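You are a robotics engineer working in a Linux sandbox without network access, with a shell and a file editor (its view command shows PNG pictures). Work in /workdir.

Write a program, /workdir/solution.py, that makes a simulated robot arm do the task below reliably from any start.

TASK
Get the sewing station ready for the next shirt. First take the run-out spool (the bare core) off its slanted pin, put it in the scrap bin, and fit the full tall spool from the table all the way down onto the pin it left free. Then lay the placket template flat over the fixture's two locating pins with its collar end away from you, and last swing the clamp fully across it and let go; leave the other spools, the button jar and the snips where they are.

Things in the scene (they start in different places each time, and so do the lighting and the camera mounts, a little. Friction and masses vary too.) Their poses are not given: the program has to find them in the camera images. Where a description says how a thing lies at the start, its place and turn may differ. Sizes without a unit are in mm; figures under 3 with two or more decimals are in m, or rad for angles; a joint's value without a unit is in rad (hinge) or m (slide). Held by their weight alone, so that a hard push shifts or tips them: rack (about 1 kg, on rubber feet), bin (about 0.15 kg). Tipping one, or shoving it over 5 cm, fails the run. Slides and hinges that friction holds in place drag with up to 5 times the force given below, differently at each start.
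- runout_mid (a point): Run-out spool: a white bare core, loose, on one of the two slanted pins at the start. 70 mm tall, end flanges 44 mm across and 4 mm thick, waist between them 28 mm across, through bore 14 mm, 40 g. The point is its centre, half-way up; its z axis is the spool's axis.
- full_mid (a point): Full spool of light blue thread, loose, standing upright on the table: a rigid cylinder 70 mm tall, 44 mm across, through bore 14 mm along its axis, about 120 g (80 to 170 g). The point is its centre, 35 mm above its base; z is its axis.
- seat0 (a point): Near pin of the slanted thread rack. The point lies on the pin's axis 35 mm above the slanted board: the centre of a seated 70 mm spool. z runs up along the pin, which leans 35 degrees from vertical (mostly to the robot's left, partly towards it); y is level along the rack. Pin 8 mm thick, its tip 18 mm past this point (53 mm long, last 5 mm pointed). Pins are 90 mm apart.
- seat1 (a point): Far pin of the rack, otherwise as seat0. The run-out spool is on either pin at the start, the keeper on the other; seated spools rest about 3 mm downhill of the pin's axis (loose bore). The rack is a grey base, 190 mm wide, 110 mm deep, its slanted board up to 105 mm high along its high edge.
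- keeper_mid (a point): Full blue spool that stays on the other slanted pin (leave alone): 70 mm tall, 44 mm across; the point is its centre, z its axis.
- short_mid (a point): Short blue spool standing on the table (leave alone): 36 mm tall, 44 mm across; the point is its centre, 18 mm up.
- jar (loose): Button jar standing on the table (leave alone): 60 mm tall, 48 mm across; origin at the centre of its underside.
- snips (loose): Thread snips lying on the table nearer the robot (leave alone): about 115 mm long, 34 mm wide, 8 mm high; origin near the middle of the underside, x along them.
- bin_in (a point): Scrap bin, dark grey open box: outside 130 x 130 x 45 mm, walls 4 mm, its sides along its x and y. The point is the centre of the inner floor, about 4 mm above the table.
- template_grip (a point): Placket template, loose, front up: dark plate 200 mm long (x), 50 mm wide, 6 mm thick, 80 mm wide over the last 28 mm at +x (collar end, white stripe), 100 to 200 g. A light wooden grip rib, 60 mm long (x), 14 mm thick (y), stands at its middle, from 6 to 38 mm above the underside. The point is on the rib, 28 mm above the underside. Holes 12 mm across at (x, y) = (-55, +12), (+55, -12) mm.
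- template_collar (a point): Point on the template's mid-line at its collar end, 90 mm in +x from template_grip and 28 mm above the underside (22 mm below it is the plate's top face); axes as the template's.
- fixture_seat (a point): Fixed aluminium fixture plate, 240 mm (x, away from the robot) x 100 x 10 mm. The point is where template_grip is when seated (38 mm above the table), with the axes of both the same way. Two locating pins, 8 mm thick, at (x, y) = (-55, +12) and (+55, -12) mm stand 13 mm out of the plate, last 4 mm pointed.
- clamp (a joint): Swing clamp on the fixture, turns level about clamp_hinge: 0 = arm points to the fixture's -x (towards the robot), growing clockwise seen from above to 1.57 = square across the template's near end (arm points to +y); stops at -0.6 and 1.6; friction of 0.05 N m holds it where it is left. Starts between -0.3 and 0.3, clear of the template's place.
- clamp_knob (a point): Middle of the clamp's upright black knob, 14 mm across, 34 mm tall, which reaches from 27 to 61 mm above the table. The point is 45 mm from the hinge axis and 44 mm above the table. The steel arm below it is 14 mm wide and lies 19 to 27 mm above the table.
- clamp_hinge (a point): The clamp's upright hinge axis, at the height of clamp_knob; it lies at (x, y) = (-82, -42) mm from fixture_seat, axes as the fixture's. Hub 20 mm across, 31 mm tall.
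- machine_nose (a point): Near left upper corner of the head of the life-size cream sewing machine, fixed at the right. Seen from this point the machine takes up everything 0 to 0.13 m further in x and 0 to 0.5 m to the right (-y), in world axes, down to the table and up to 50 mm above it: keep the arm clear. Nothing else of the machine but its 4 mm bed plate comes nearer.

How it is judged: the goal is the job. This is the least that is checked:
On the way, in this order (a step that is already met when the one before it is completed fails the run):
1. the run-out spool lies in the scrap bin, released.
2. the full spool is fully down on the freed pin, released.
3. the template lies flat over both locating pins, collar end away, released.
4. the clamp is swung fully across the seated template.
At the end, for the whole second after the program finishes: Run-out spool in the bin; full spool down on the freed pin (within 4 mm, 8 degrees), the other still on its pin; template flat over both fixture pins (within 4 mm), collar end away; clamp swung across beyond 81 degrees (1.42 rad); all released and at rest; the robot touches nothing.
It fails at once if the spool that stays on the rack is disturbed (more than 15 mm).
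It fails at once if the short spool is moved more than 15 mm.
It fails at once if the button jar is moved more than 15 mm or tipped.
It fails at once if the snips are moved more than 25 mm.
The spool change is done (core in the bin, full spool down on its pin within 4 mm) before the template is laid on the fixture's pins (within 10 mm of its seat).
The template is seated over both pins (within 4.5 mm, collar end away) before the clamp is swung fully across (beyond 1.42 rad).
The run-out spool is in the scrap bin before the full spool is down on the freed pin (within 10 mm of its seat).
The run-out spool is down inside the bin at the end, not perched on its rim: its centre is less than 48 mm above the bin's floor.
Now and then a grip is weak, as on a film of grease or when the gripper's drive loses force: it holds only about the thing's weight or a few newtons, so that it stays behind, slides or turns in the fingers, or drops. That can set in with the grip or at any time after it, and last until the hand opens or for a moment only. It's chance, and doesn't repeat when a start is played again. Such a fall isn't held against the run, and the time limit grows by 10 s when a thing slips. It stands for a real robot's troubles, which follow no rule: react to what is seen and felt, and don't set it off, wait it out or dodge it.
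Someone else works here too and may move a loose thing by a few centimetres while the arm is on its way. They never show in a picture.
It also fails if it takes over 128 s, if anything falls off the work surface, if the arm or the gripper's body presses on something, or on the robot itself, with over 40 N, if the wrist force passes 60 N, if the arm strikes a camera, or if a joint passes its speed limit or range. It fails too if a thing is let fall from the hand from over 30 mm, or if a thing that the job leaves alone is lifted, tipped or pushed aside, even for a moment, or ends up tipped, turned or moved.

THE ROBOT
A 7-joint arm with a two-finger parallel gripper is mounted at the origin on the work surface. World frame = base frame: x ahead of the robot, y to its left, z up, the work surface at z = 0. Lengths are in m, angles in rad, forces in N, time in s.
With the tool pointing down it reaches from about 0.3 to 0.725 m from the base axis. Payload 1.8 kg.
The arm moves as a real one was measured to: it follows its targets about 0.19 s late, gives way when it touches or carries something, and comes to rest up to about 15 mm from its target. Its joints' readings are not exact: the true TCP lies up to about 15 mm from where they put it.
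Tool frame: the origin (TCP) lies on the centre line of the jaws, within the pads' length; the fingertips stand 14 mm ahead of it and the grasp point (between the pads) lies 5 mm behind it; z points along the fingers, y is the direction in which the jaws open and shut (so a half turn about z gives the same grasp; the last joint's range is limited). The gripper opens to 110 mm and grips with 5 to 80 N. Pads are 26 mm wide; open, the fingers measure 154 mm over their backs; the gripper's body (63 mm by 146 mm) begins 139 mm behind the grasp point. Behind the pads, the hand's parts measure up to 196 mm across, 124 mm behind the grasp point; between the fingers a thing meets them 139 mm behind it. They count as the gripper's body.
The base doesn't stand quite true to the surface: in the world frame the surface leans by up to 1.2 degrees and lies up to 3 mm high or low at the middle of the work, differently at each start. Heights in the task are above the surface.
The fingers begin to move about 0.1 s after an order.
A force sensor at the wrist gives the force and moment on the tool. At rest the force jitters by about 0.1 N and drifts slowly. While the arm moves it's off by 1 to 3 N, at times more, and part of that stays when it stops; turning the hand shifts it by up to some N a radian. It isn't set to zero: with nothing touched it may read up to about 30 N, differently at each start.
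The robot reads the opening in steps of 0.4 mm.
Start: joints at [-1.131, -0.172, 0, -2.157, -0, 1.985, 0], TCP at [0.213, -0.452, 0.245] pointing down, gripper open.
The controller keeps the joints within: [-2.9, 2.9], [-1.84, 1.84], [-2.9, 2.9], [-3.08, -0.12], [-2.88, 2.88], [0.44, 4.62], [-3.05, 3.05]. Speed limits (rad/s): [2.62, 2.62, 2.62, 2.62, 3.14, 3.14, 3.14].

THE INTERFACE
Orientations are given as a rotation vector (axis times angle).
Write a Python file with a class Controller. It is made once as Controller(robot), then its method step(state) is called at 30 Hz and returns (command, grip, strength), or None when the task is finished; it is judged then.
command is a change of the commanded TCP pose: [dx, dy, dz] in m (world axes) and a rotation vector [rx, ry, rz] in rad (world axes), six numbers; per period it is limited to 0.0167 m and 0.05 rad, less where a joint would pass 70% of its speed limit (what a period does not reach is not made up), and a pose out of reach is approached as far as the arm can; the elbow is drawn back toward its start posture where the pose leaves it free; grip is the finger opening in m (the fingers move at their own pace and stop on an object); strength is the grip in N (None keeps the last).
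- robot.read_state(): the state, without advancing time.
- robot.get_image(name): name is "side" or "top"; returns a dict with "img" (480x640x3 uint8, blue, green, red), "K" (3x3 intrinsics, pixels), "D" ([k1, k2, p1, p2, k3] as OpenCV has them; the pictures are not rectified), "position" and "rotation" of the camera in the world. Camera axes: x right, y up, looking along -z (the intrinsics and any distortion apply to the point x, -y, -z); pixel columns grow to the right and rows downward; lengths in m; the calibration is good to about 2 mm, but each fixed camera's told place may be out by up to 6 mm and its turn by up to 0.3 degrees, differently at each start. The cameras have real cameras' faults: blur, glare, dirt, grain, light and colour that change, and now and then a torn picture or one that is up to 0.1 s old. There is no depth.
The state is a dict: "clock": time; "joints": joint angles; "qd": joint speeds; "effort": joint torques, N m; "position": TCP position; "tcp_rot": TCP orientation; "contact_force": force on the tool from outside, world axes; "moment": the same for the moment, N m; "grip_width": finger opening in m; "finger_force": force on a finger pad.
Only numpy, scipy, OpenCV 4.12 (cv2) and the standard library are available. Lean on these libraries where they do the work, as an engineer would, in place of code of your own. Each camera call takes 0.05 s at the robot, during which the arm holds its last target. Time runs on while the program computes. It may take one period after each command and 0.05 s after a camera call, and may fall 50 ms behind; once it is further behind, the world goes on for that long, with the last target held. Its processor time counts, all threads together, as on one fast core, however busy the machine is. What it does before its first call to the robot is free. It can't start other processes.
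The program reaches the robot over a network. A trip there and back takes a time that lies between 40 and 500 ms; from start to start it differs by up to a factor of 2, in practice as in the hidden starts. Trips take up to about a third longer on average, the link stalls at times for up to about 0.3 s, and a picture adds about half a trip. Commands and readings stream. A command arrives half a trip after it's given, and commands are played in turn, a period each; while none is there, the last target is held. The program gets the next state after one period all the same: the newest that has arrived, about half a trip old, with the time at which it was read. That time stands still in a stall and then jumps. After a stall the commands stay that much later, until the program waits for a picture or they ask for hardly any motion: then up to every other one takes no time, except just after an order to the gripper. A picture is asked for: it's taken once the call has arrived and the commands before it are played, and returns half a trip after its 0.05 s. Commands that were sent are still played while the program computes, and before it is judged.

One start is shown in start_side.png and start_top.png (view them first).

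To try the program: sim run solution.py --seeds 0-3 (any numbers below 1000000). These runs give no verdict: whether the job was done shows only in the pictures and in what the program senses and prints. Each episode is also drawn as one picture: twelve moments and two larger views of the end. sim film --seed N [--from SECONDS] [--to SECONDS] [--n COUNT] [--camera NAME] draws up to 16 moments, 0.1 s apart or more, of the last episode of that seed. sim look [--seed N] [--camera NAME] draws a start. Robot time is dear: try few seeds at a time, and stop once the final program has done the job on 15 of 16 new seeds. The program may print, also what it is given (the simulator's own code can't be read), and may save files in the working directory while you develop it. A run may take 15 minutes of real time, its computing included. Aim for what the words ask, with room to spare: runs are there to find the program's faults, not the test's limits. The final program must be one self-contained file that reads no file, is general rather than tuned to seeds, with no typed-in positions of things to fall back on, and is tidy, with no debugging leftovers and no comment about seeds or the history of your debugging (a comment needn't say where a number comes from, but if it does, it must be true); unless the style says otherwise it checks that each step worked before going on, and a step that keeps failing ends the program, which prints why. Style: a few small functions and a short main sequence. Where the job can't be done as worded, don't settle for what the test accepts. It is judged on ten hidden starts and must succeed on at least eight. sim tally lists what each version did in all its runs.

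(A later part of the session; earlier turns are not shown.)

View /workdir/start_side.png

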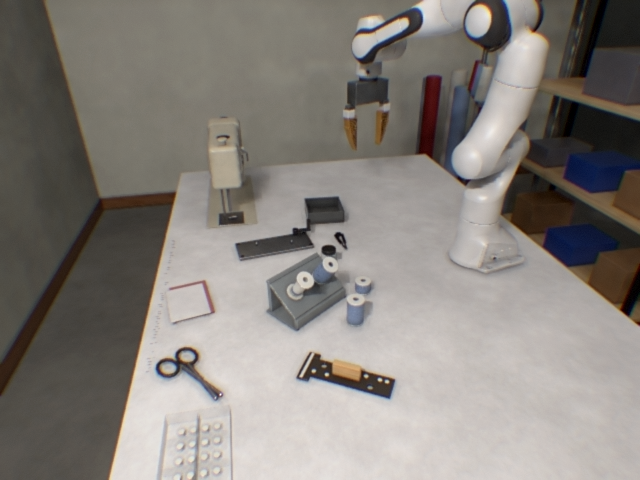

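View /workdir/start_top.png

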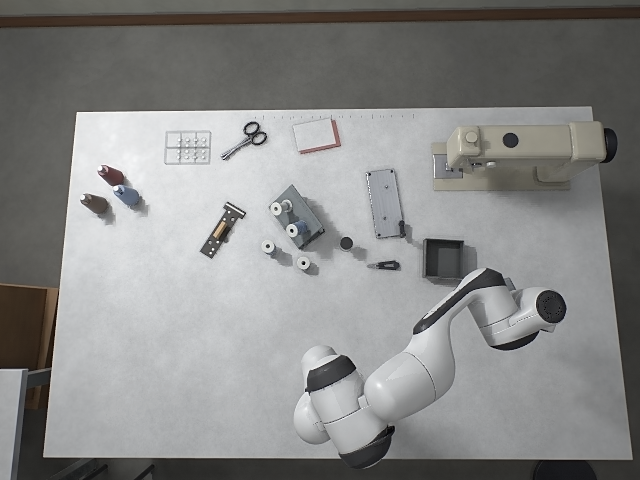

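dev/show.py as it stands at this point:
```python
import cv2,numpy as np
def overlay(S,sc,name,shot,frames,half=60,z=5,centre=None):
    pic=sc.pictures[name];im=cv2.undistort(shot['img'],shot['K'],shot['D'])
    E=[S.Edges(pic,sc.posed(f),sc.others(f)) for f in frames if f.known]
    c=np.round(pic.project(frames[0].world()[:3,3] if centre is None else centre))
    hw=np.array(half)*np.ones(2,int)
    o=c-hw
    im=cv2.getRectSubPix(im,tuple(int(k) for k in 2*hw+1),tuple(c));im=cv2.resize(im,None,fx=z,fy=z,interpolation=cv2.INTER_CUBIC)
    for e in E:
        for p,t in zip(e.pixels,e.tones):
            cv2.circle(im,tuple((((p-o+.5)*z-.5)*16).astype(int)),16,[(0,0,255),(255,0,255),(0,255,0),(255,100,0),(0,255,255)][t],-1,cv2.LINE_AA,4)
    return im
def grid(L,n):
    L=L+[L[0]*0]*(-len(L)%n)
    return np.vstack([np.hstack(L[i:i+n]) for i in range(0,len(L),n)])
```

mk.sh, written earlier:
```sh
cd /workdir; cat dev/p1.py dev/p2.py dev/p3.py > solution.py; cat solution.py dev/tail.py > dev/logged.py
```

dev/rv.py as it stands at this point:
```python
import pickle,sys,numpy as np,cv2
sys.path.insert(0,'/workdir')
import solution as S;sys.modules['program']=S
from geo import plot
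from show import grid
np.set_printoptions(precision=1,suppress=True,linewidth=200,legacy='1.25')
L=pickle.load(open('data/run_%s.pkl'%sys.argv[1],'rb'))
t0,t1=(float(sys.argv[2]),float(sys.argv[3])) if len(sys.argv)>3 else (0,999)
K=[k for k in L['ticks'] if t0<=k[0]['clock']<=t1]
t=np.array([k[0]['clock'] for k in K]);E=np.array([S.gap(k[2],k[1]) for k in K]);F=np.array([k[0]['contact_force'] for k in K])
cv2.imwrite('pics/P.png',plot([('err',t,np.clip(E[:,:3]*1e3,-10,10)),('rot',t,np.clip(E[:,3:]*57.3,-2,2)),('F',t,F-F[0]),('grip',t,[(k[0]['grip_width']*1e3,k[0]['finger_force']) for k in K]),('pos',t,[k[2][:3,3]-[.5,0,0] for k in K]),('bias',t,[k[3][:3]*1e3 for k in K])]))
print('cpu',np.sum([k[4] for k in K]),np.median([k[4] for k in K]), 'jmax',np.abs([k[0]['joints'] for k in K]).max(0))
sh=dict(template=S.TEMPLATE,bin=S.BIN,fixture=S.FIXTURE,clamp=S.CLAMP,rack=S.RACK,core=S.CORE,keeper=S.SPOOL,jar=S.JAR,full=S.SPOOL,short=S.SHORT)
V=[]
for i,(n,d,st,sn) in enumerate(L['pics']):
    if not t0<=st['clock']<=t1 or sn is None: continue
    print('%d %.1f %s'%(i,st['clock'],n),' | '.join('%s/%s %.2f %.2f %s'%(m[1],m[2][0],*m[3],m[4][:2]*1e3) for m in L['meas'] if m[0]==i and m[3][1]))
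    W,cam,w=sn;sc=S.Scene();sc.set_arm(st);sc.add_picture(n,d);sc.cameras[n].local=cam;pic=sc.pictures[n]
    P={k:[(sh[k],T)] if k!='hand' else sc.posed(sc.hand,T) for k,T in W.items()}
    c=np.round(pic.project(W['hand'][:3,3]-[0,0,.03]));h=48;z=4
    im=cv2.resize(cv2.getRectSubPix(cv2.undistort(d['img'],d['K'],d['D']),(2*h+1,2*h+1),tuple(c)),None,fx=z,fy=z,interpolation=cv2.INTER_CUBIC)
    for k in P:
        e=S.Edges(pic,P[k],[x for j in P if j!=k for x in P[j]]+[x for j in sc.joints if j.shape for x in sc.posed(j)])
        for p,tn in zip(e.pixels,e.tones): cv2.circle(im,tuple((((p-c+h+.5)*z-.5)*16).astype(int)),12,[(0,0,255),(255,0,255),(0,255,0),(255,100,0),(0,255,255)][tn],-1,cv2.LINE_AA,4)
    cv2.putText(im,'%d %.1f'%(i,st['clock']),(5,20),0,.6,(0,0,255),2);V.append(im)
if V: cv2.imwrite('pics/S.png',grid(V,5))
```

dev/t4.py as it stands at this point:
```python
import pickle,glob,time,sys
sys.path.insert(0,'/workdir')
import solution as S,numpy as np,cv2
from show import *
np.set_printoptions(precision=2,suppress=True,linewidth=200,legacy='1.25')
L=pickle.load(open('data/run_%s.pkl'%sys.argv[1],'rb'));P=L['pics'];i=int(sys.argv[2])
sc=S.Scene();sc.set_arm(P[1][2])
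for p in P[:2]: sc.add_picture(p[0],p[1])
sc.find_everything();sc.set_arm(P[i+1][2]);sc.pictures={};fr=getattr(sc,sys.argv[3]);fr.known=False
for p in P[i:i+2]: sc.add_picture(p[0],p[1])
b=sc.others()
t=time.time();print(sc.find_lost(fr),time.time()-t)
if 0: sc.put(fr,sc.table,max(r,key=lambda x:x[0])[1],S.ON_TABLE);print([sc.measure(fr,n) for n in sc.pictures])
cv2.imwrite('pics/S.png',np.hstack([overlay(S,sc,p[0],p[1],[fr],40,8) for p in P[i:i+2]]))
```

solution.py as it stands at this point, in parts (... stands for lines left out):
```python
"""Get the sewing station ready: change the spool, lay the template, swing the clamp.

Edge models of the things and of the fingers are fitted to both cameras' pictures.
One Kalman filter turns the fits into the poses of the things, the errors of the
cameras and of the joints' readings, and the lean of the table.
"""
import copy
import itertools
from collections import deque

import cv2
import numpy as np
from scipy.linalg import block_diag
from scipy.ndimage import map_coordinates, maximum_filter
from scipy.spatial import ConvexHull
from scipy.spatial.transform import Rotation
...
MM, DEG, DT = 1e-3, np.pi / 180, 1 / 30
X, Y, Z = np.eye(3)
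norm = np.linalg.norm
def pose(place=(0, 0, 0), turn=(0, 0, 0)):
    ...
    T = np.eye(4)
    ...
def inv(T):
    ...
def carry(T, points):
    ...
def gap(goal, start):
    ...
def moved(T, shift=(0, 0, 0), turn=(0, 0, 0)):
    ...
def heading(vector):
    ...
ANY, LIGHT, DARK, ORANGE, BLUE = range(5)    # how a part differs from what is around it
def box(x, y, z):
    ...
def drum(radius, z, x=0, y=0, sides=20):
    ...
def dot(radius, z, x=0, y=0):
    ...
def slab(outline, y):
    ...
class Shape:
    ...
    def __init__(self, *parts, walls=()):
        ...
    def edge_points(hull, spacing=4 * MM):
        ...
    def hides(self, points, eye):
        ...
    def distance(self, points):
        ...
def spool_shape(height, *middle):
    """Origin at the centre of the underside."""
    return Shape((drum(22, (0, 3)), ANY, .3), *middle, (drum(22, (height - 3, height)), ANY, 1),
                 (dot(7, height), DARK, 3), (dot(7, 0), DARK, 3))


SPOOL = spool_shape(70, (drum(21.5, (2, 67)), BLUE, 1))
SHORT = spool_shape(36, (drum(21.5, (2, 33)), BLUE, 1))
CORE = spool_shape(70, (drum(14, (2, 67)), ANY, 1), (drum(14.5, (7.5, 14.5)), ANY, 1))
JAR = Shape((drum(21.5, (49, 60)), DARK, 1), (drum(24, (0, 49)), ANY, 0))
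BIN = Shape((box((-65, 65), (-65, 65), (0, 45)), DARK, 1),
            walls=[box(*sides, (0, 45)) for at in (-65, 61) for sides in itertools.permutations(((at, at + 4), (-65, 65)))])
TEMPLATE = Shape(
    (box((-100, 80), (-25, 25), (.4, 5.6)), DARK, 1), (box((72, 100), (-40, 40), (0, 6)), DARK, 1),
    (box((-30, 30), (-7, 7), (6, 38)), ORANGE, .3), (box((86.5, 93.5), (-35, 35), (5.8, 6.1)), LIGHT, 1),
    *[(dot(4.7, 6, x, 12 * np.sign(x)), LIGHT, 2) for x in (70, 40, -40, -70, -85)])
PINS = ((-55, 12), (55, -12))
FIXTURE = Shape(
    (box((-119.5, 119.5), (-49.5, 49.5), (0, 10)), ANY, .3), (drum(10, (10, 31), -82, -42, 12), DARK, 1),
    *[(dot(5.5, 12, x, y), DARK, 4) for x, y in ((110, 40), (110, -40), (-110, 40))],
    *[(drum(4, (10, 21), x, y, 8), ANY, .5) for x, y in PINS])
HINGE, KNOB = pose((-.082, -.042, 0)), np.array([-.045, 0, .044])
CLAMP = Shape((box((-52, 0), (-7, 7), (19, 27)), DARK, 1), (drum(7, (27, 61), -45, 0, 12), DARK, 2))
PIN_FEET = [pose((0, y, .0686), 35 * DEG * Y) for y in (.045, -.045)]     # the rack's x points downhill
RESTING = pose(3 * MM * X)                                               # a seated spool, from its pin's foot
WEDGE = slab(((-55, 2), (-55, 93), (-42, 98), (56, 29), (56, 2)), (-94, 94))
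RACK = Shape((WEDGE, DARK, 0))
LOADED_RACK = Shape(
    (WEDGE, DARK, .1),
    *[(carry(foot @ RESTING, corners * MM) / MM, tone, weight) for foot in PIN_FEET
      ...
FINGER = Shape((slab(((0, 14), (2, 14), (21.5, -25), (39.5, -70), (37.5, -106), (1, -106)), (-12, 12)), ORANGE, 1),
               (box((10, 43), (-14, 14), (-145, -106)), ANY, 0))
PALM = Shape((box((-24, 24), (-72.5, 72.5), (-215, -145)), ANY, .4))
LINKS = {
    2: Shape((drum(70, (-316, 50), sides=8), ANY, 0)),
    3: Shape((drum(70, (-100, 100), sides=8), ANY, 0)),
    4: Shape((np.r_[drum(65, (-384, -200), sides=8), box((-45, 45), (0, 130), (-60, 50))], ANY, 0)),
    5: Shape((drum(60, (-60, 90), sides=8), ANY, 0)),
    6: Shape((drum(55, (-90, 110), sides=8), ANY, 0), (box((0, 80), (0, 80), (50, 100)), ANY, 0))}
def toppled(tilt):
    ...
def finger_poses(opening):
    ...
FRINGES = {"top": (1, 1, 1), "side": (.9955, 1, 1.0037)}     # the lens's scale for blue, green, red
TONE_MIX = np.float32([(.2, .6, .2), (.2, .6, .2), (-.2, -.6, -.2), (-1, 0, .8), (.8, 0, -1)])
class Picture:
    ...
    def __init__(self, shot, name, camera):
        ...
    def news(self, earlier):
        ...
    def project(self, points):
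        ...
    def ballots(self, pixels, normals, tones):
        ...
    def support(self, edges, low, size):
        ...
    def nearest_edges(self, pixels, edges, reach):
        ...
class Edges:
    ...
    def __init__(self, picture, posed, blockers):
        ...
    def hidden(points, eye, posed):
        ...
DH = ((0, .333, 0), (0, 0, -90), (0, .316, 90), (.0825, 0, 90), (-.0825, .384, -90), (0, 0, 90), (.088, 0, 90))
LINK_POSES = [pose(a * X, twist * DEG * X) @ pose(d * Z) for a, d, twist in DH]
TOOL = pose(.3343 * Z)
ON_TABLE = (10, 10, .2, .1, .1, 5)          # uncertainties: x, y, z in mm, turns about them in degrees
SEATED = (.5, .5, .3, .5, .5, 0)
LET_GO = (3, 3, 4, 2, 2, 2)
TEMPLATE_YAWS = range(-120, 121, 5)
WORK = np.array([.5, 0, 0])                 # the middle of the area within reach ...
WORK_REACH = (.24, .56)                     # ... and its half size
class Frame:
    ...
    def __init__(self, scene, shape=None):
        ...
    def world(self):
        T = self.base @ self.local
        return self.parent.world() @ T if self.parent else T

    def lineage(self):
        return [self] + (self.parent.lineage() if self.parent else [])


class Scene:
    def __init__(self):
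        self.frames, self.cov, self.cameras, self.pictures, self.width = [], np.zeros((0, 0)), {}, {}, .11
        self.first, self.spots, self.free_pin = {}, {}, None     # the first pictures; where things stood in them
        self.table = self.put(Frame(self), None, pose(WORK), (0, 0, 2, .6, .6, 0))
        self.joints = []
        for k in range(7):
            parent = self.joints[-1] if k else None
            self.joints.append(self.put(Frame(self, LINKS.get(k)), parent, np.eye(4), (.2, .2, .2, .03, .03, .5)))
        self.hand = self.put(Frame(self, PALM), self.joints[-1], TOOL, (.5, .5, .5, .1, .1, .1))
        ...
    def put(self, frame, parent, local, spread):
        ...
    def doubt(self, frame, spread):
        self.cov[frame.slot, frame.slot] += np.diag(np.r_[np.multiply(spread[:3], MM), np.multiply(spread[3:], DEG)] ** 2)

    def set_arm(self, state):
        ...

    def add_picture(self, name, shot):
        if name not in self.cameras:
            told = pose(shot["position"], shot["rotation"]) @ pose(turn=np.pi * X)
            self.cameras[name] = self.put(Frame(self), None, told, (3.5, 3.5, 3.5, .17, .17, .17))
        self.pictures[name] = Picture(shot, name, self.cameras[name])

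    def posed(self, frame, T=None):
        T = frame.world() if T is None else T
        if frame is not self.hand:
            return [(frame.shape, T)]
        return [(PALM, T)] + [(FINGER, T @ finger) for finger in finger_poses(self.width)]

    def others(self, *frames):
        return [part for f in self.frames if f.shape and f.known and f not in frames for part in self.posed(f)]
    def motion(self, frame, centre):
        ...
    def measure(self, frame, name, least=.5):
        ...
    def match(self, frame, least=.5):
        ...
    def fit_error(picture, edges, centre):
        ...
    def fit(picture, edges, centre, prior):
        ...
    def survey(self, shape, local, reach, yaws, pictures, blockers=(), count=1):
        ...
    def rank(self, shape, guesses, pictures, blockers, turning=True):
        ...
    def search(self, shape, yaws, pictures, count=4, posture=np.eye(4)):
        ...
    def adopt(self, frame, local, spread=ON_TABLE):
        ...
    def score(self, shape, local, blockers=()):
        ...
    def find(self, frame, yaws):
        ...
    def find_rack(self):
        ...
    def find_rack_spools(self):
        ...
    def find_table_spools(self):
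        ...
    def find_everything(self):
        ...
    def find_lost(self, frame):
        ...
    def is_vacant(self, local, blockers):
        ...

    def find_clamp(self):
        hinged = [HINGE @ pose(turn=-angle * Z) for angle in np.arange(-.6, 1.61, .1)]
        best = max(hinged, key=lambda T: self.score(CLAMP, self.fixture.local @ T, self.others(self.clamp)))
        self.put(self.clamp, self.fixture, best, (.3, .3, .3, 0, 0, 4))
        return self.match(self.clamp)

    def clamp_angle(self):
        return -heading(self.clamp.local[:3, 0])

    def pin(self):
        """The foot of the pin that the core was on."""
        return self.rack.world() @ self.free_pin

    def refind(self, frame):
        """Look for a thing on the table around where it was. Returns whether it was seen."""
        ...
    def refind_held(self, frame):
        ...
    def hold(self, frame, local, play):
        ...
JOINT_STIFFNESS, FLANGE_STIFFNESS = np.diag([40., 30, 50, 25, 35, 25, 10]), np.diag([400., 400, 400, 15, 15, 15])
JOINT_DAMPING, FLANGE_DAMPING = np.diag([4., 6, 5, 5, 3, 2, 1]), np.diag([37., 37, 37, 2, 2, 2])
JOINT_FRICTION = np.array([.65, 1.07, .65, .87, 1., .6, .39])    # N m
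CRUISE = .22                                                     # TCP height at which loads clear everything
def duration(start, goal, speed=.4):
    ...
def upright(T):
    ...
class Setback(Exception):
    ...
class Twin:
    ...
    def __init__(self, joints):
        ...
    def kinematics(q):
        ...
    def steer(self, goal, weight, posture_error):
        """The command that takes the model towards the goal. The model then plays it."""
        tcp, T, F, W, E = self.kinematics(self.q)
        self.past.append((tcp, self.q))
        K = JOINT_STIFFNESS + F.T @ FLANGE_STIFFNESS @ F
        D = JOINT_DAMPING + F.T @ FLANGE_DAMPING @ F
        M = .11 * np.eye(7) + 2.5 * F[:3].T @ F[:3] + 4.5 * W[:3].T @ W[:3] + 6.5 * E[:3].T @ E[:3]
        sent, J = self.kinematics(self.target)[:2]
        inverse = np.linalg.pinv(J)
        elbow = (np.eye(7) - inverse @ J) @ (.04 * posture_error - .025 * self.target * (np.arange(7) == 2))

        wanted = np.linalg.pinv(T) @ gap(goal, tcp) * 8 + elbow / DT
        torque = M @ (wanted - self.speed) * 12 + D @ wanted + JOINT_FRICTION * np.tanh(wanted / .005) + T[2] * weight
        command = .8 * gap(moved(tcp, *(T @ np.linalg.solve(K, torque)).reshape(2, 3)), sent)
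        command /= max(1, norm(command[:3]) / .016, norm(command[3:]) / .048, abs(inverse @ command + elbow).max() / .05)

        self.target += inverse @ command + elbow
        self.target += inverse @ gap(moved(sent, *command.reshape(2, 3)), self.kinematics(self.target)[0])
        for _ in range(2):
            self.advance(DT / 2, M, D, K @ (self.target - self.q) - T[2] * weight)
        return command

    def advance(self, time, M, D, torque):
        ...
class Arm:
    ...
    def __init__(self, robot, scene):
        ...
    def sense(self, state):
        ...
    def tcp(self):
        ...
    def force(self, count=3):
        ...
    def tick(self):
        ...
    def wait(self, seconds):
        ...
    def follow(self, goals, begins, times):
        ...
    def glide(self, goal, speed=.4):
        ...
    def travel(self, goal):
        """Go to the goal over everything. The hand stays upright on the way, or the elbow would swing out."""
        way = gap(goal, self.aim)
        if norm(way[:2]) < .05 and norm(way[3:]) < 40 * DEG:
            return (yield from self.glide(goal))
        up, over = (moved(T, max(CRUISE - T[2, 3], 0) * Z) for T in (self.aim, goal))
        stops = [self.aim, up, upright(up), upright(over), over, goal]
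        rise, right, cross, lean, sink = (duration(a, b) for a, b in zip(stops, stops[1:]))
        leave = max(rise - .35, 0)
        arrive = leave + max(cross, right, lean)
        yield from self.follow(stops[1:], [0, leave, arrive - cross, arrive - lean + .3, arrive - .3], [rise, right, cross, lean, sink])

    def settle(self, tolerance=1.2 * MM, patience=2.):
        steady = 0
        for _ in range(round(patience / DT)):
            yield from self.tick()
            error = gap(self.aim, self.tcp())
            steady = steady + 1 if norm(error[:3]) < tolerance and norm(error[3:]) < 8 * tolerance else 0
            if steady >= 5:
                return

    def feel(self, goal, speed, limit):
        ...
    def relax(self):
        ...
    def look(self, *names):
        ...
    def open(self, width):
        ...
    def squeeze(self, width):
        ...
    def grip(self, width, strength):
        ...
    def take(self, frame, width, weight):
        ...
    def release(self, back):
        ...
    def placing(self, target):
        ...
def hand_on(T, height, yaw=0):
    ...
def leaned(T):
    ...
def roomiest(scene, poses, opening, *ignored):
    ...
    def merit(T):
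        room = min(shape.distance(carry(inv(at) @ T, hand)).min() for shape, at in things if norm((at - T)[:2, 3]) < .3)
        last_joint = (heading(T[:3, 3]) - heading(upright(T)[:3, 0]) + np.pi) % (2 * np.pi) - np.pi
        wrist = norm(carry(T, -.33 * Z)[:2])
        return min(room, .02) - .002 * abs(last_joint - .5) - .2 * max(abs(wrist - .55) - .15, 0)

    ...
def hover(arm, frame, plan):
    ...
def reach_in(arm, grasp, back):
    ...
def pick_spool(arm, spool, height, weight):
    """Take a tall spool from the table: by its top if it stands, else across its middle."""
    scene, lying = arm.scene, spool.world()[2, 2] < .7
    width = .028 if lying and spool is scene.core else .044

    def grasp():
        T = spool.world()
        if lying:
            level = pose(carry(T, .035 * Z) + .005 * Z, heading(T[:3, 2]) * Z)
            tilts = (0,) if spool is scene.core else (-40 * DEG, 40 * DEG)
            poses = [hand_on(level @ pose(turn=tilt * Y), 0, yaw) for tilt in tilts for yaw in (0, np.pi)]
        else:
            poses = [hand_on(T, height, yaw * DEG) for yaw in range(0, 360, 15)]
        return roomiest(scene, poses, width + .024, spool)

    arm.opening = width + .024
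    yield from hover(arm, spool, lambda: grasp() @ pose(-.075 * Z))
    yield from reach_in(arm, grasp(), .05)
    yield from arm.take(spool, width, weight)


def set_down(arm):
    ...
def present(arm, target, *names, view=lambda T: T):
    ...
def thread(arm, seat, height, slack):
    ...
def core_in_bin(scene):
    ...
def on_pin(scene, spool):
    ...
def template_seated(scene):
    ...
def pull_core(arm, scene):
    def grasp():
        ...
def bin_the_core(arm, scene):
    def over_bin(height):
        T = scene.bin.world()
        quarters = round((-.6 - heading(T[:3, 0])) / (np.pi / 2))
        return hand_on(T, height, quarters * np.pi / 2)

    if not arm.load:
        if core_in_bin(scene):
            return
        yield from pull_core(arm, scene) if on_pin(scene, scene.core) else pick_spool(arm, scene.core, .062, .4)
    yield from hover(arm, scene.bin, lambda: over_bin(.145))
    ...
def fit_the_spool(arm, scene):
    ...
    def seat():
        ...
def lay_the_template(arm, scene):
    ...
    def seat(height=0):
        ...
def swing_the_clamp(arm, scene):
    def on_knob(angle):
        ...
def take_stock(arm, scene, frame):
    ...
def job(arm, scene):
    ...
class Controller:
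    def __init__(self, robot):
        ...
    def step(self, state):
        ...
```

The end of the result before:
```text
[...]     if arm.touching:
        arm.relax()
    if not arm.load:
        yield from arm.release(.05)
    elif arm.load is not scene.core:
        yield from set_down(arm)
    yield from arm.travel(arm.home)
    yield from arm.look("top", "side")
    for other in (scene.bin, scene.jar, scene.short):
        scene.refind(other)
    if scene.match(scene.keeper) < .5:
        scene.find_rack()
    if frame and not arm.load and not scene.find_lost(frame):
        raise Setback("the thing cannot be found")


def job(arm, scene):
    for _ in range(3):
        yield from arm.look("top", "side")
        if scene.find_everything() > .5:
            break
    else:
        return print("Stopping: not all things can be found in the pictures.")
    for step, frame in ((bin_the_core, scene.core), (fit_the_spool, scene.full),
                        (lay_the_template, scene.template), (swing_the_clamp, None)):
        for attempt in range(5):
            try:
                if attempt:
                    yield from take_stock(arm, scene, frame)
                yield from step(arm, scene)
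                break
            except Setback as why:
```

```bash
cd /workdir; python3 - <<'E'
def sub(f,*pairs):
    s=open(f).read()
    for a,b in pairs:
        assert a in s,a
        s=s.replace(a,b)
    open(f,'w').write(s)
sub('dev/p1.py',
("""            walls=[box(*sides, (0, 45)) for at in (-65, 61) for sides in itertools.permutations(((at, at + 4), (-65, 65)))])""",
"""            walls=[box(*sides, (0, 45)) for wall in ((-65, -61), (61, 65))
                   for sides in itertools.permutations((wall, (-65, 65)))])"""),
("""cameras and of the joints' readings, and the lean of the table.
""","""cameras and of the joints' readings, and the lean of the table. The arm is steered
through a model of itself. The main sequence is job(), at the end of the file.
"""),
("LINKS = {\n","LINKS = {       # rough outlines of the arm's links, by joint, to know what they hide\n"))
sub('dev/p2.py',
("        self.cov[frame.slot, frame.slot] += np.diag(np.r_[np.multiply(spread[:3], MM), np.multiply(spread[3:], DEG)] ** 2)",
 "        self.cov[frame.slot, frame.slot] += np.diag((np.repeat((MM, DEG), 3) * spread) ** 2)"),
("""    def posed(self, frame, T=None):
        T = frame.world() if T is None else T
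""","""    def posed(self, frame):
        T = frame.world()
"""),
("class Scene:\n",'class Scene:\n    """The frames of the table, the arm, the cameras and the things, and the filter\'s covariance of them all."""\n\n'),
("    def clamp_angle(self):\n        return -heading(self.clamp.local[:3, 0])\n\n",""),
("    def pin(self):","    def clamp_angle(self):\n        return -heading(self.clamp.local[:3, 0])\n\n    def pin(self):"))
sub('dev/p3.py',
("""        command /= max(1, norm(command[:3]) / .016, norm(command[3:]) / .048, abs(inverse @ command + elbow).max() / .05)
""","""        joint_step = abs(inverse @ command + elbow).max()
        command /= max(1, norm(command[:3]) / .016, norm(command[3:]) / .048, joint_step / .05)
"""),
("""        yield from self.follow(stops[1:], [0, leave, arrive - cross, arrive - lean + .3, arrive - .3], [rise, right, cross, lean, sink])
""","""        begins = [0, leave, arrive - cross, arrive - lean + .3, arrive - .3]
        yield from self.follow(stops[1:], begins, [rise, right, cross, lean, sink])
"""),
("""        room = min(shape.distance(carry(inv(at) @ T, hand)).min() for shape, at in things if norm((at - T)[:2, 3]) < .3)
""","""        room = min((shape.distance(carry(inv(at) @ T, hand)).min()
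                    for shape, at in things if norm((at - T)[:2, 3]) < .3), default=1)
"""),
("""    yield from arm.take(spool, width, weight)
""","""    yield from arm.take(spool, width, weight)
    if not lying:
        yield from arm.glide(arm.aim @ pose(-.06 * Z), speed=.15)
"""),
("""        yield from pull_core(arm, scene) if on_pin(scene, scene.core) else pick_spool(arm, scene.core, .062, .4)
""","""        if on_pin(scene, scene.core):
            yield from pull_core(arm, scene)
        else:
            yield from pick_spool(arm, scene.core, .062, .4)
"""),
("""    def settle(self, tolerance=1.2 * MM, patience=2.):
""","""    def settle(self, tolerance=1.2 * MM, patience=2.):
        \"\"\"Wait until the hand has arrived, or as long as the patience lasts.\"\"\"
"""),
("""        elbow = (np.eye(7)""","""        # The controller draws the third joint back to zero; the twin's elbow also follows the real one.
        elbow = (np.eye(7)"""))
s=open('dev/p3.py').read()
a=s.index('def job(');b=s.index('class Controller')
s=s[:a]+'''def persist(arm, scene, step, frame):
    """Do a step that moves the given thing, trying again after setbacks. Returns whether it worked."""
    for attempt in range(5):
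        try:
            if attempt:
                yield from take_stock(arm, scene, frame)
            yield from step(arm, scene)
            return True
        except Setback as why:
            print(f"{step.__name__}: {why}")
    return False


def job(arm, scene):
    for _ in range(3):
        yield from arm.look("top", "side")
        if scene.find_everything() > .5:
            break
    else:
        print("Stopping: not all things can be found in the pictures.")
        return
    for step, frame in ((bin_the_core, scene.core), (fit_the_spool, scene.full),
                        (lay_the_template, scene.template), (swing_the_clamp, None)):
        if not (yield from persist(arm, scene, step, frame)):
            print(f"Stopping: {step.__name__} keeps failing.")
            return
    print("Done.")


'''+s[b:]
open('dev/p3.py','w').write(s)
E
sed -i 's/sc.posed(sc.hand,T)/[(S.PALM,T)]+[(S.FINGER,T@f) for f in S.finger_poses(sc.width)]/' dev/rv.py
sh dev/mk.sh;  awk 'length>120{print FILENAME": "FNR}' solution.py
mkinj(){ (cat dev/logged.py; echo "WHAT='$2'"; echo "WHEN=lambda s,a: $3"; cat dev/inject.py) > dev/inj_$1.py; }
mkinj a core "a.aim[1,3]<-.05"; mkinj b full "a.aim[2,3]>.2 and a.aim[2,2]>-.95"; mkinj c template "a.aim[1,3]<-.05 and a.aim[2,3]<.08"
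(sim run dev/inj_a.py --seeds 14; sim run dev/inj_a.py --seeds 17; sim run dev/inj_b.py --seeds 18;  sim run dev/inj_c.py --seeds 19) | grep -v printed
```

```text
seed 14: ran (32.11 s, 7.17 s of it while the program computed)
  peaks (forces smoothed over 0.04 s; joint_speed as a share of its limit): {'wrist_N': 2.23, 'joint_speed': 0.52}
    12.2 INJECT [0.46 0.13 0.22]
    13.2 bin_the_core: it slipped out of the fingers
    16.5 bin_the_core: the thing cannot be found
    20.4 bin_the_core: the thing cannot be found
    24.3 bin_the_core: the thing cannot be found
    28.3 bin_the_core: the thing cannot be found
    28.3 Stopping: bin_the_core keeps failing.
    tag 5256
seed 14 drawn, picture: /workdir/pics/film_72_14.png
1 run
seed 17: ran (30.04 s, 7.28 s of it while the program computed)
  peaks (forces smoothed over 0.04 s; joint_speed as a share of its limit): {'wrist_N': 3.38, 'joint_speed': 0.48}
    10.9 INJECT [0.59 0.07 0.21]
    11.8 bin_the_core: it slipped out of the fingers
    14.7 bin_the_core: the thing cannot be found
    18.7 bin_the_core: the thing cannot be found
    22.6 bin_the_core: the thing cannot be found
    26.4 bin_the_core: the thing cannot be found
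    26.4 Stopping: bin_the_core keeps failing.
    tag 5055
seed 17 drawn, picture: /workdir/pics/film_73_17.png
1 run
seed 18: ran (103.18 s, 3.42 s of it while the program computed)
  peaks (forces smoothed over 0.04 s; joint_speed as a share of its limit): {'wrist_N': 13.85, 'joint_speed': 0.58}; upsets: ['bin was moved 35 mm at 13.2 s']
    28.3 INJECT [0.48 0.13 0.22]
    29.2 fit_the_spool: it cannot be made out in the hand
    30.3 fit_the_spool: it slipped out of the fingers
    76.6 The grip is weak; gripping again.
    101.6 Done.
    tag 4503
seed 18 drawn, picture: /workdir/pics/film_74_18.png
1 run
seed 19: ran (83.44 s, 2.09 s of it while the program computed)
  peaks (forces smoothed over 0.04 s; joint_speed as a share of its limit): {'wrist_N': 20.47, 'joint_speed': 0.5}
    52.7 INJECT [ 0.66 -0.21  0.09]
    81.6 Done.
    tag 3545
seed 19 drawn, picture: /workdir/pics/film_75_19.png
1 run
```

```bash
cd /workdir; python3 - <<'E'
import cv2,numpy as np
cv2.imwrite('pics/T.png',np.vstack([cv2.imread('pics/'+f)[675:] for f in ('film_72_14.png','film_73_17.png','film_74_18.png','film_75_19.png')]))
E
python3 dev/rv.py 3545 48 75
```

View /workdir/pics/T.png

View /workdir/pics/S.png

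View /workdir/pics/P.png

```text
cpu 1.0754297949999998 0.0 jmax [0.4 0.6 0.3 2.  0.7 2.4 0.8]
12 49.9 side hand/s 0.42 0.54 [0. 0.]
13 50.4 top hand/t 0.44 0.45 [0. 0.] | template/s 0.81 0.99 [ 0.1 -1.3] | template/t 0.92 0.71 [-2.  -0.2]
14 52.5 side hand/s 0.57 0.80 [-0.2  0.4] | template/s 0.74 0.99 [-0.5  0.1]
15 58.6 side hand/s 0.45 0.52 [0. 0.]
16 59.1 top hand/t 0.41 0.40 [0. 0.] | template/s 0.80 0.98 [-1.7 10.3] | template/t 0.91 0.77 [2.9 1.1]
17 60.2 side hand/s 0.48 0.60 [0. 0.]
18 60.7 top hand/t 0.44 0.46 [0. 0.] | template/s 0.81 0.99 [-0.6  0.8] | template/t 0.92 0.80 [0.  0.3]
19 62.8 side hand/s 0.66 0.88 [-0.3  0.1] | template/s 0.75 0.99 [-0.8  2.5]
20 69.6 side hand/s 0.39 0.61 [0. 0.]
21 70.1 top hand/t 0.47 0.49 [0. 0.] | template/s 0.73 1.00 [ 0.8 -0.8] | template/t 0.90 0.54 [-0.5  0.3] | clamp/s 0.86 0.89 [-0.2  0. ] | clamp/t 0.72 0.87 [ 0.1 -0. ]
```

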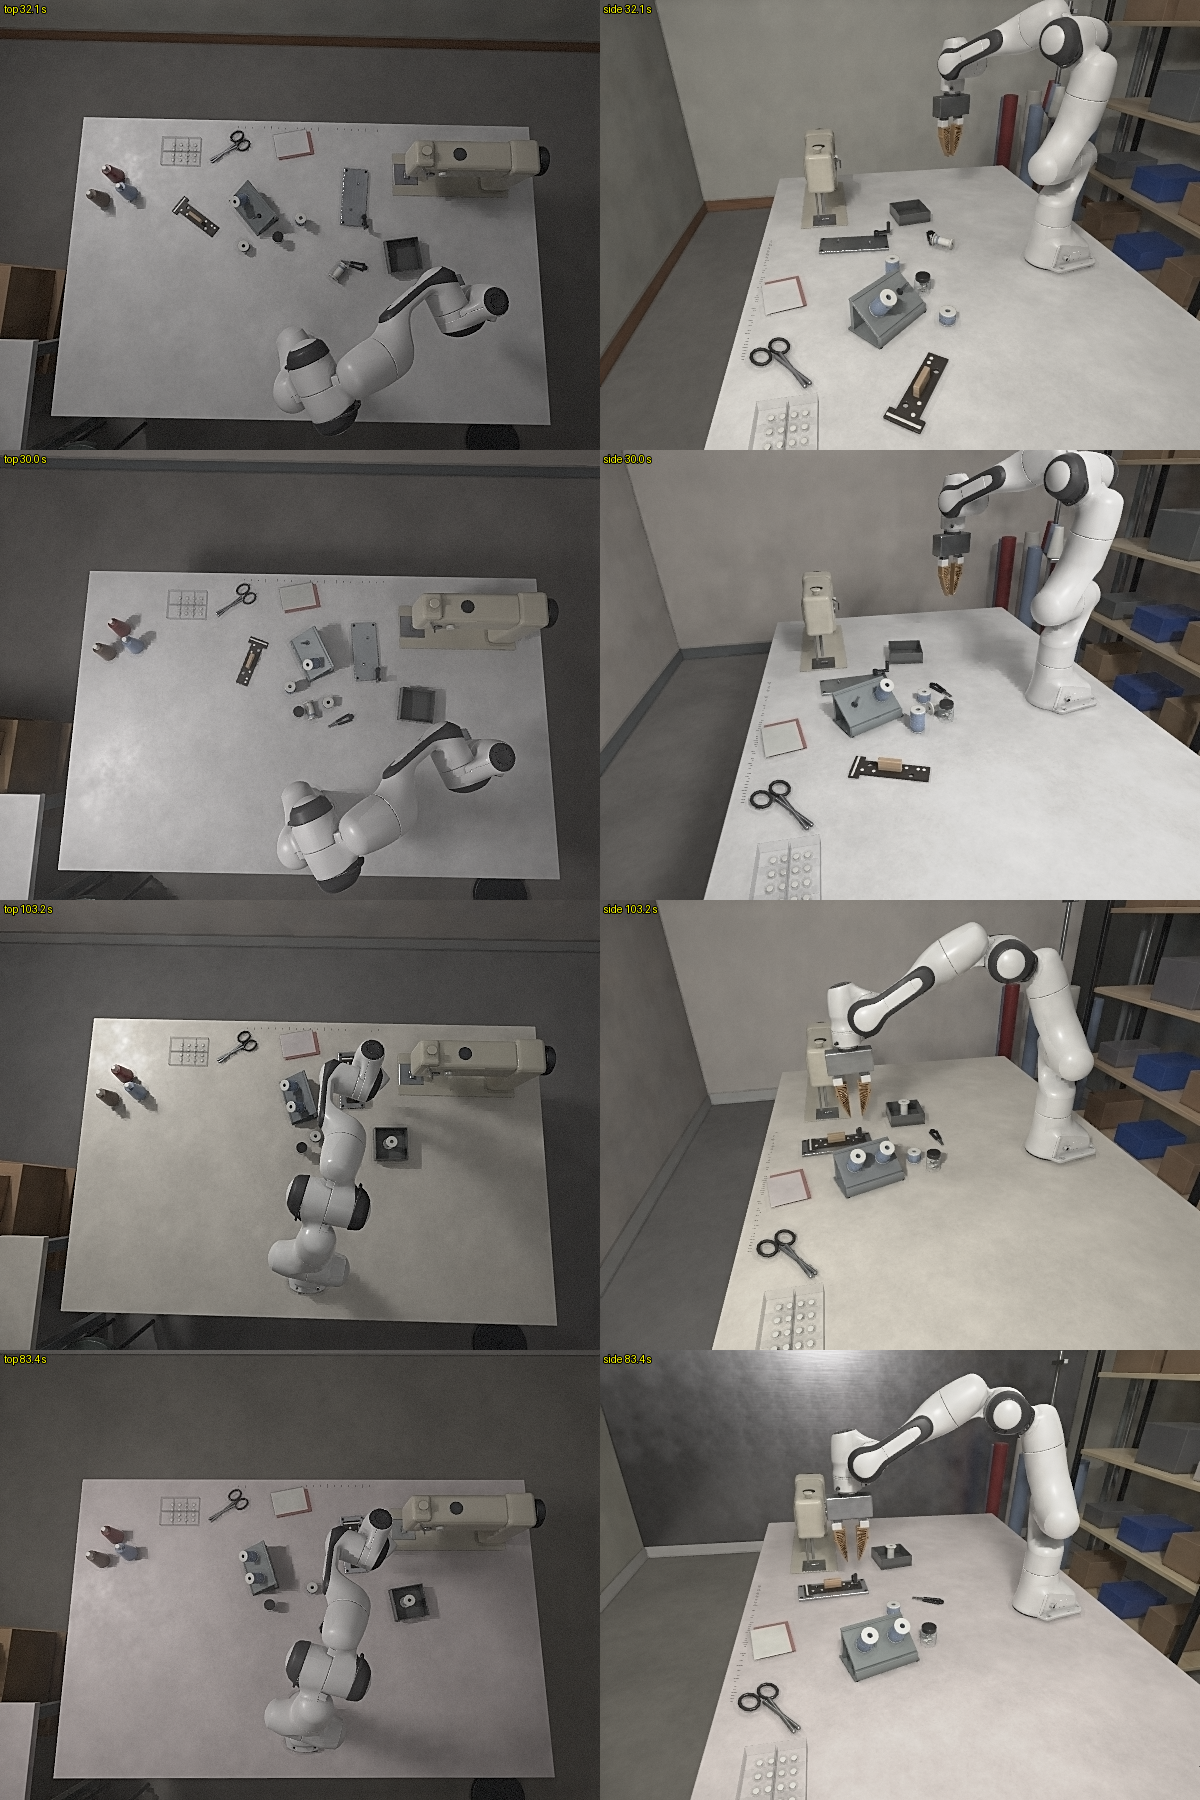

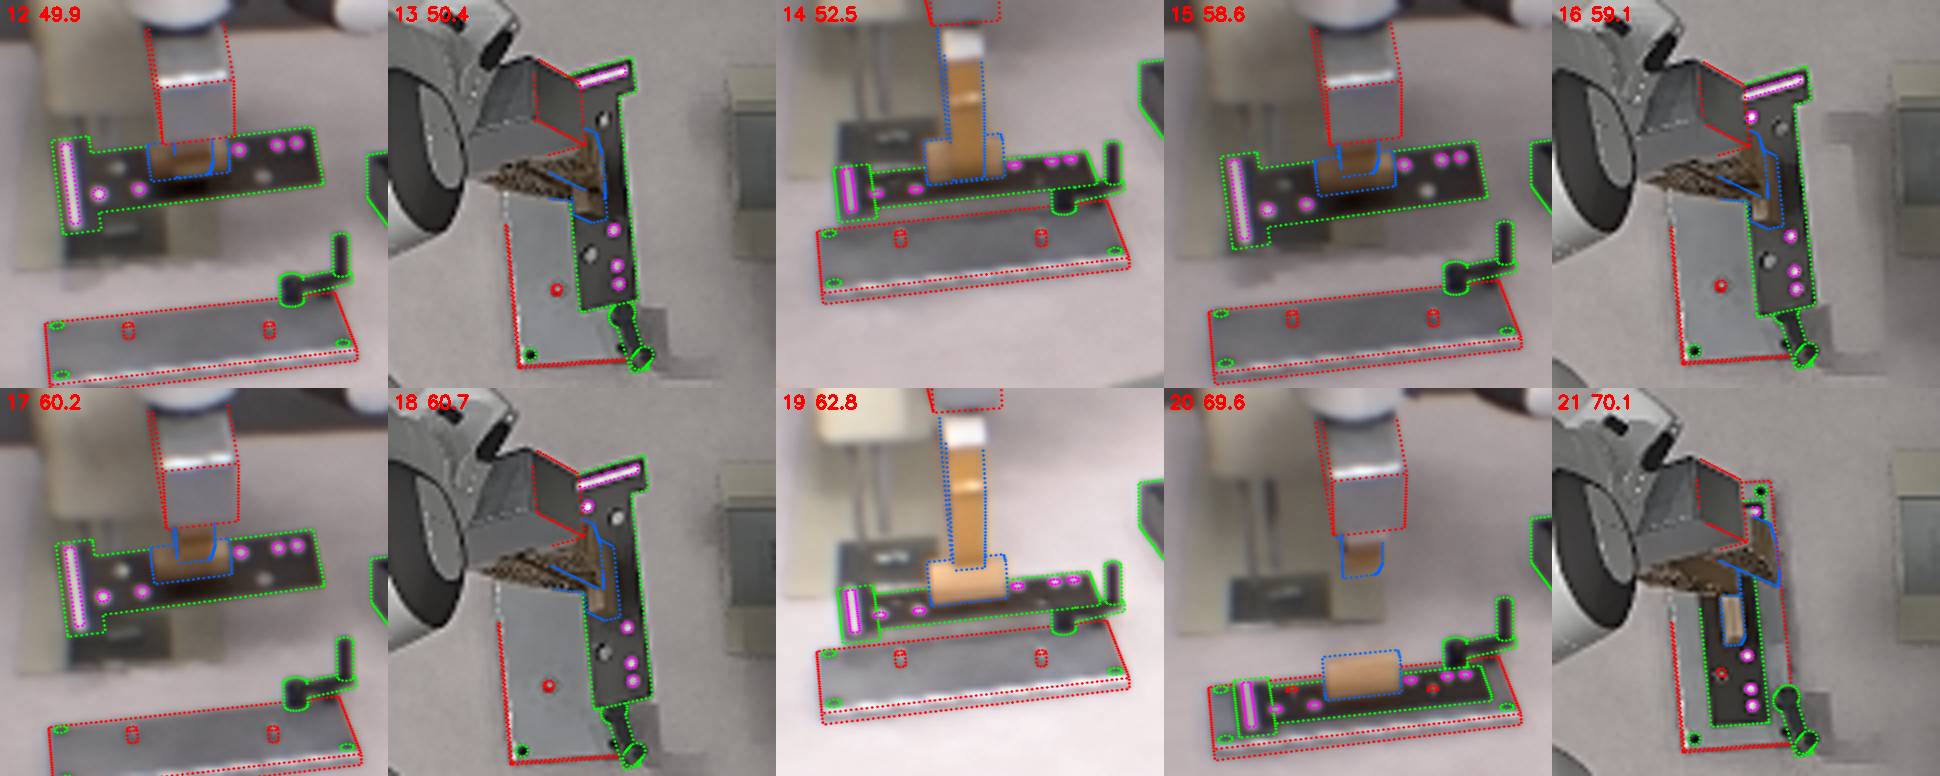

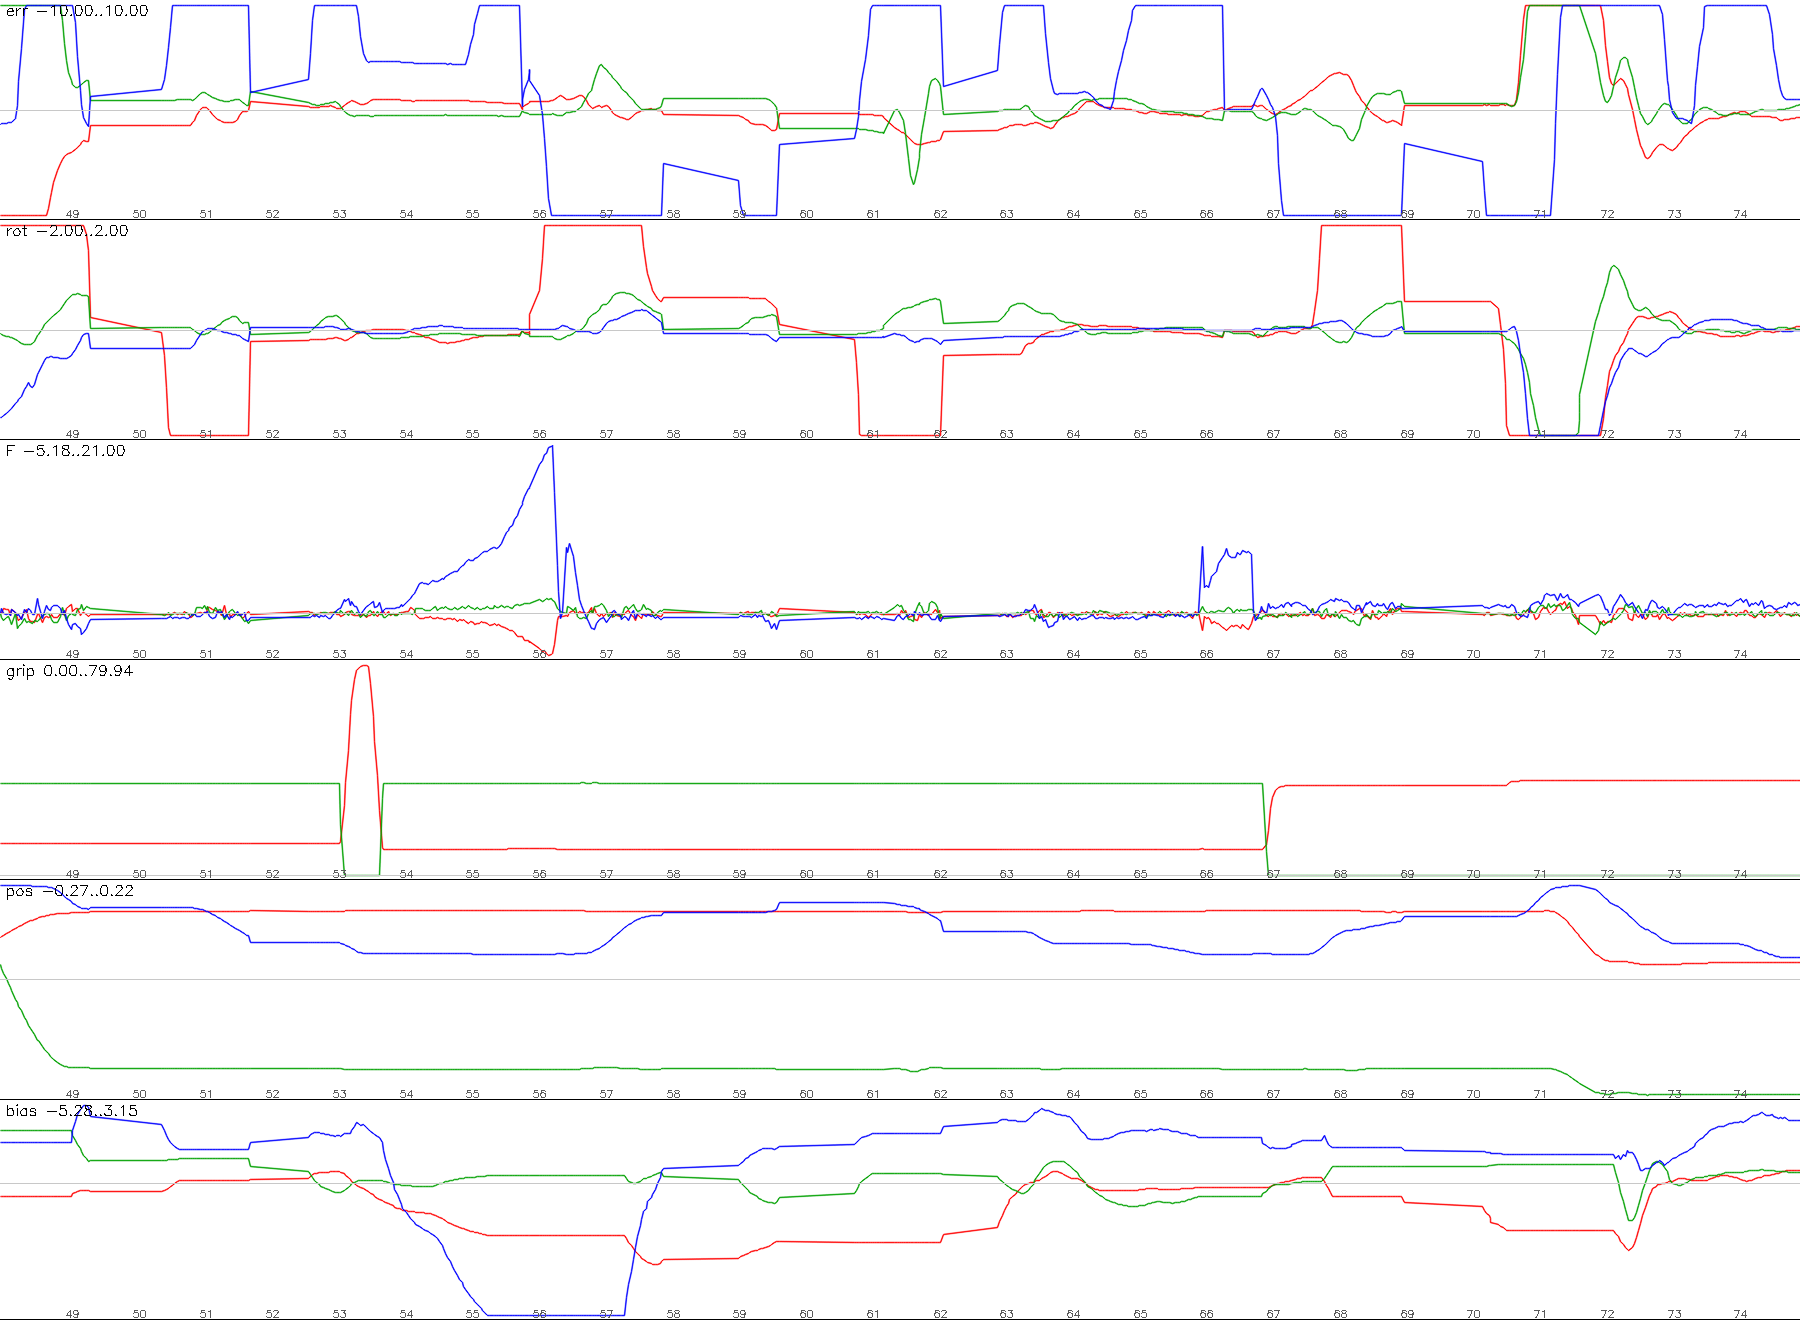

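```bash
cd /workdir; cat > dev/t5.py <<'E'
import pickle,glob,time,sys
sys.path.insert(0,'/workdir')
import solution as S,numpy as np,cv2
from show import *
np.set_printoptions(precision=2,suppress=True,linewidth=200,legacy='1.25')
V=[]
for tag in ('5256','5055'):
    L=pickle.load(open('data/run_%s.pkl'%tag,'rb'));P=L['pics'];i=4
    sc=S.Scene();sc.set_arm(P[1][2])
    for p in P[:2]: sc.add_picture(p[0],p[1])
    sc.find_everything();sc.set_arm(P[i+1][2]);fr=sc.core;fr.known=False;sc.pictures={}
    for p in P[i:i+2]: sc.add_picture(p[0],p[1])
    news={n:p.news(sc.first[n]) for n,p in sc.pictures.items()}
    g=sc.search(fr.shape,range(0,360,10),news,30,S.toppled(90))
    print([(round(s,2),T[:3,3],sc.is_vacant(T,sc.others())) for s,T in g[:4]])
    sc.put(fr,sc.table,g[0][1],S.ON_TABLE);print([sc.measure(fr,n) for n in sc.pictures])
    V.append(np.hstack([overlay(S,sc,p[0],p[1],[fr],40,8) for p in P[i:i+2]]))
cv2.imwrite('pics/S.png',np.vstack(V))
E
OMP_NUM_THREADS=1 python3 dev/t5.py
```

View /workdir/pics/S.png

```text
[(0.16, array([-0.16, -0.16,  0.02]), True), (0.03, array([-0.18, -0.24,  0.02]), True), (0.02, array([0.08, 0.22, 0.02]), False), (0.01, array([0.04, 0.23, 0.02]), False)]
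[(0.5804821686893681, 1.0), (0.49690483252216777, 1.0)]
[(0.2, array([-0.13,  0.08,  0.02]), False), (0.17, array([-0.15, -0.06,  0.02]), True), (0.12, array([-0.11,  0.04,  0.02]), False), (0.08, array([-0.18, -0.06,  0.02]), True)]
[(0.5870803302031418, 0.7558712855780211), (0.3774467730401326, 0.6289496718265437)]
```

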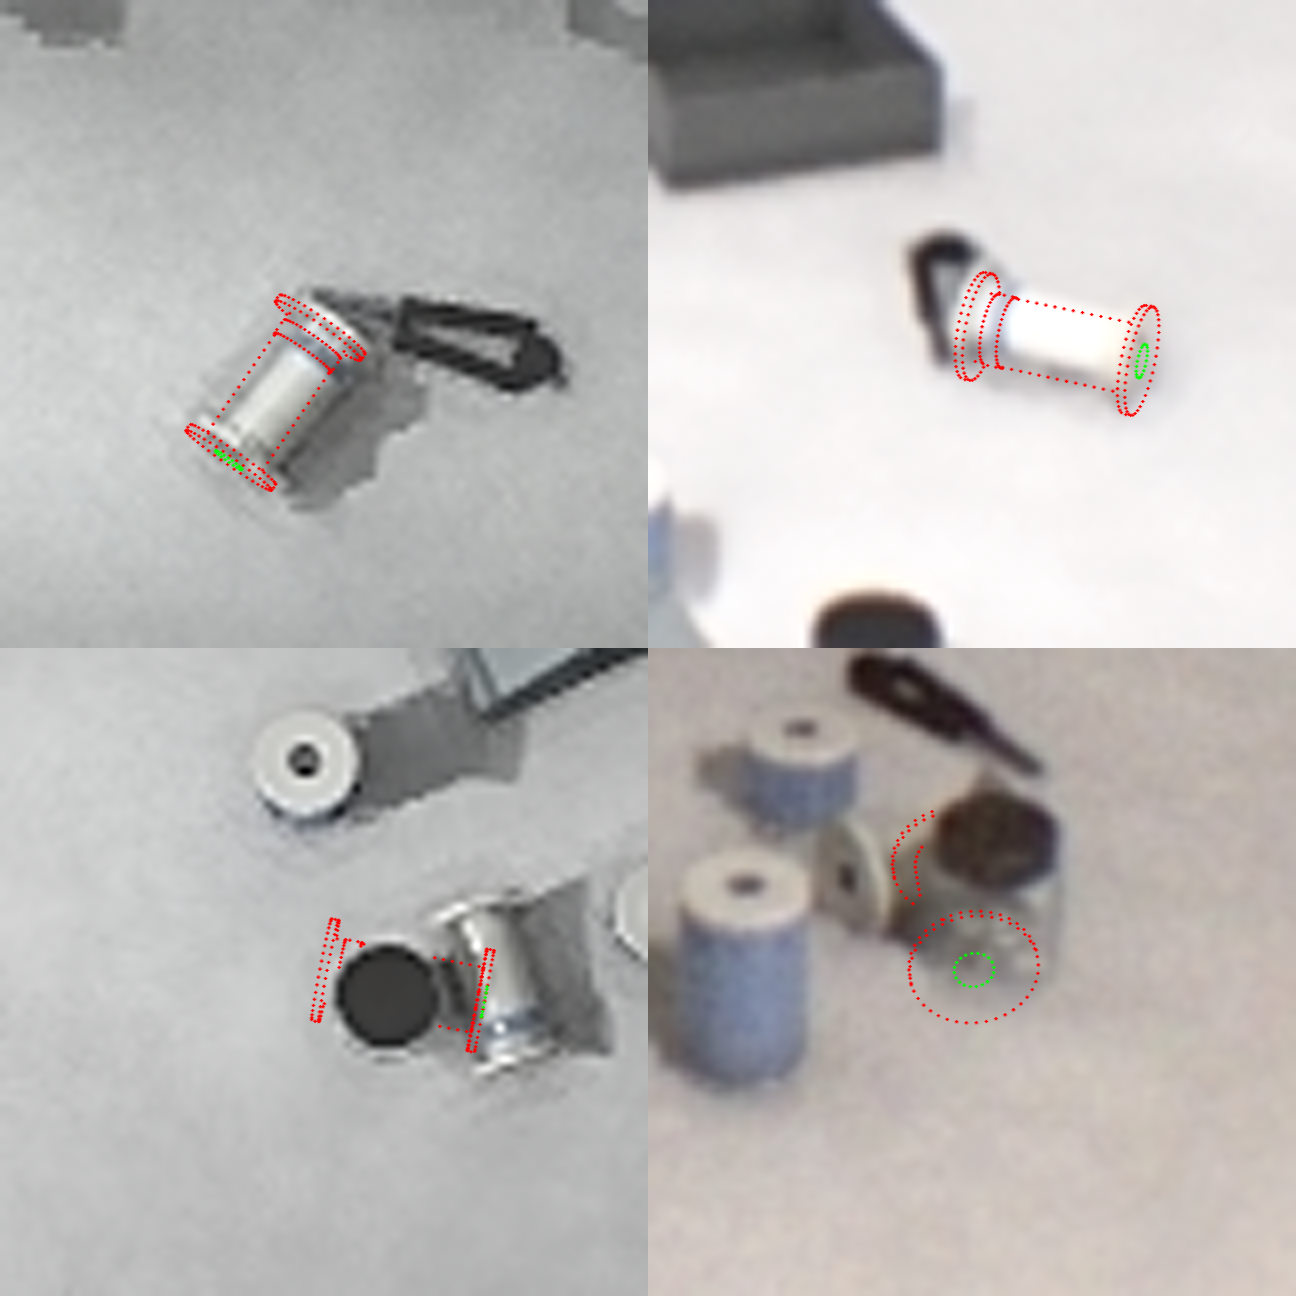

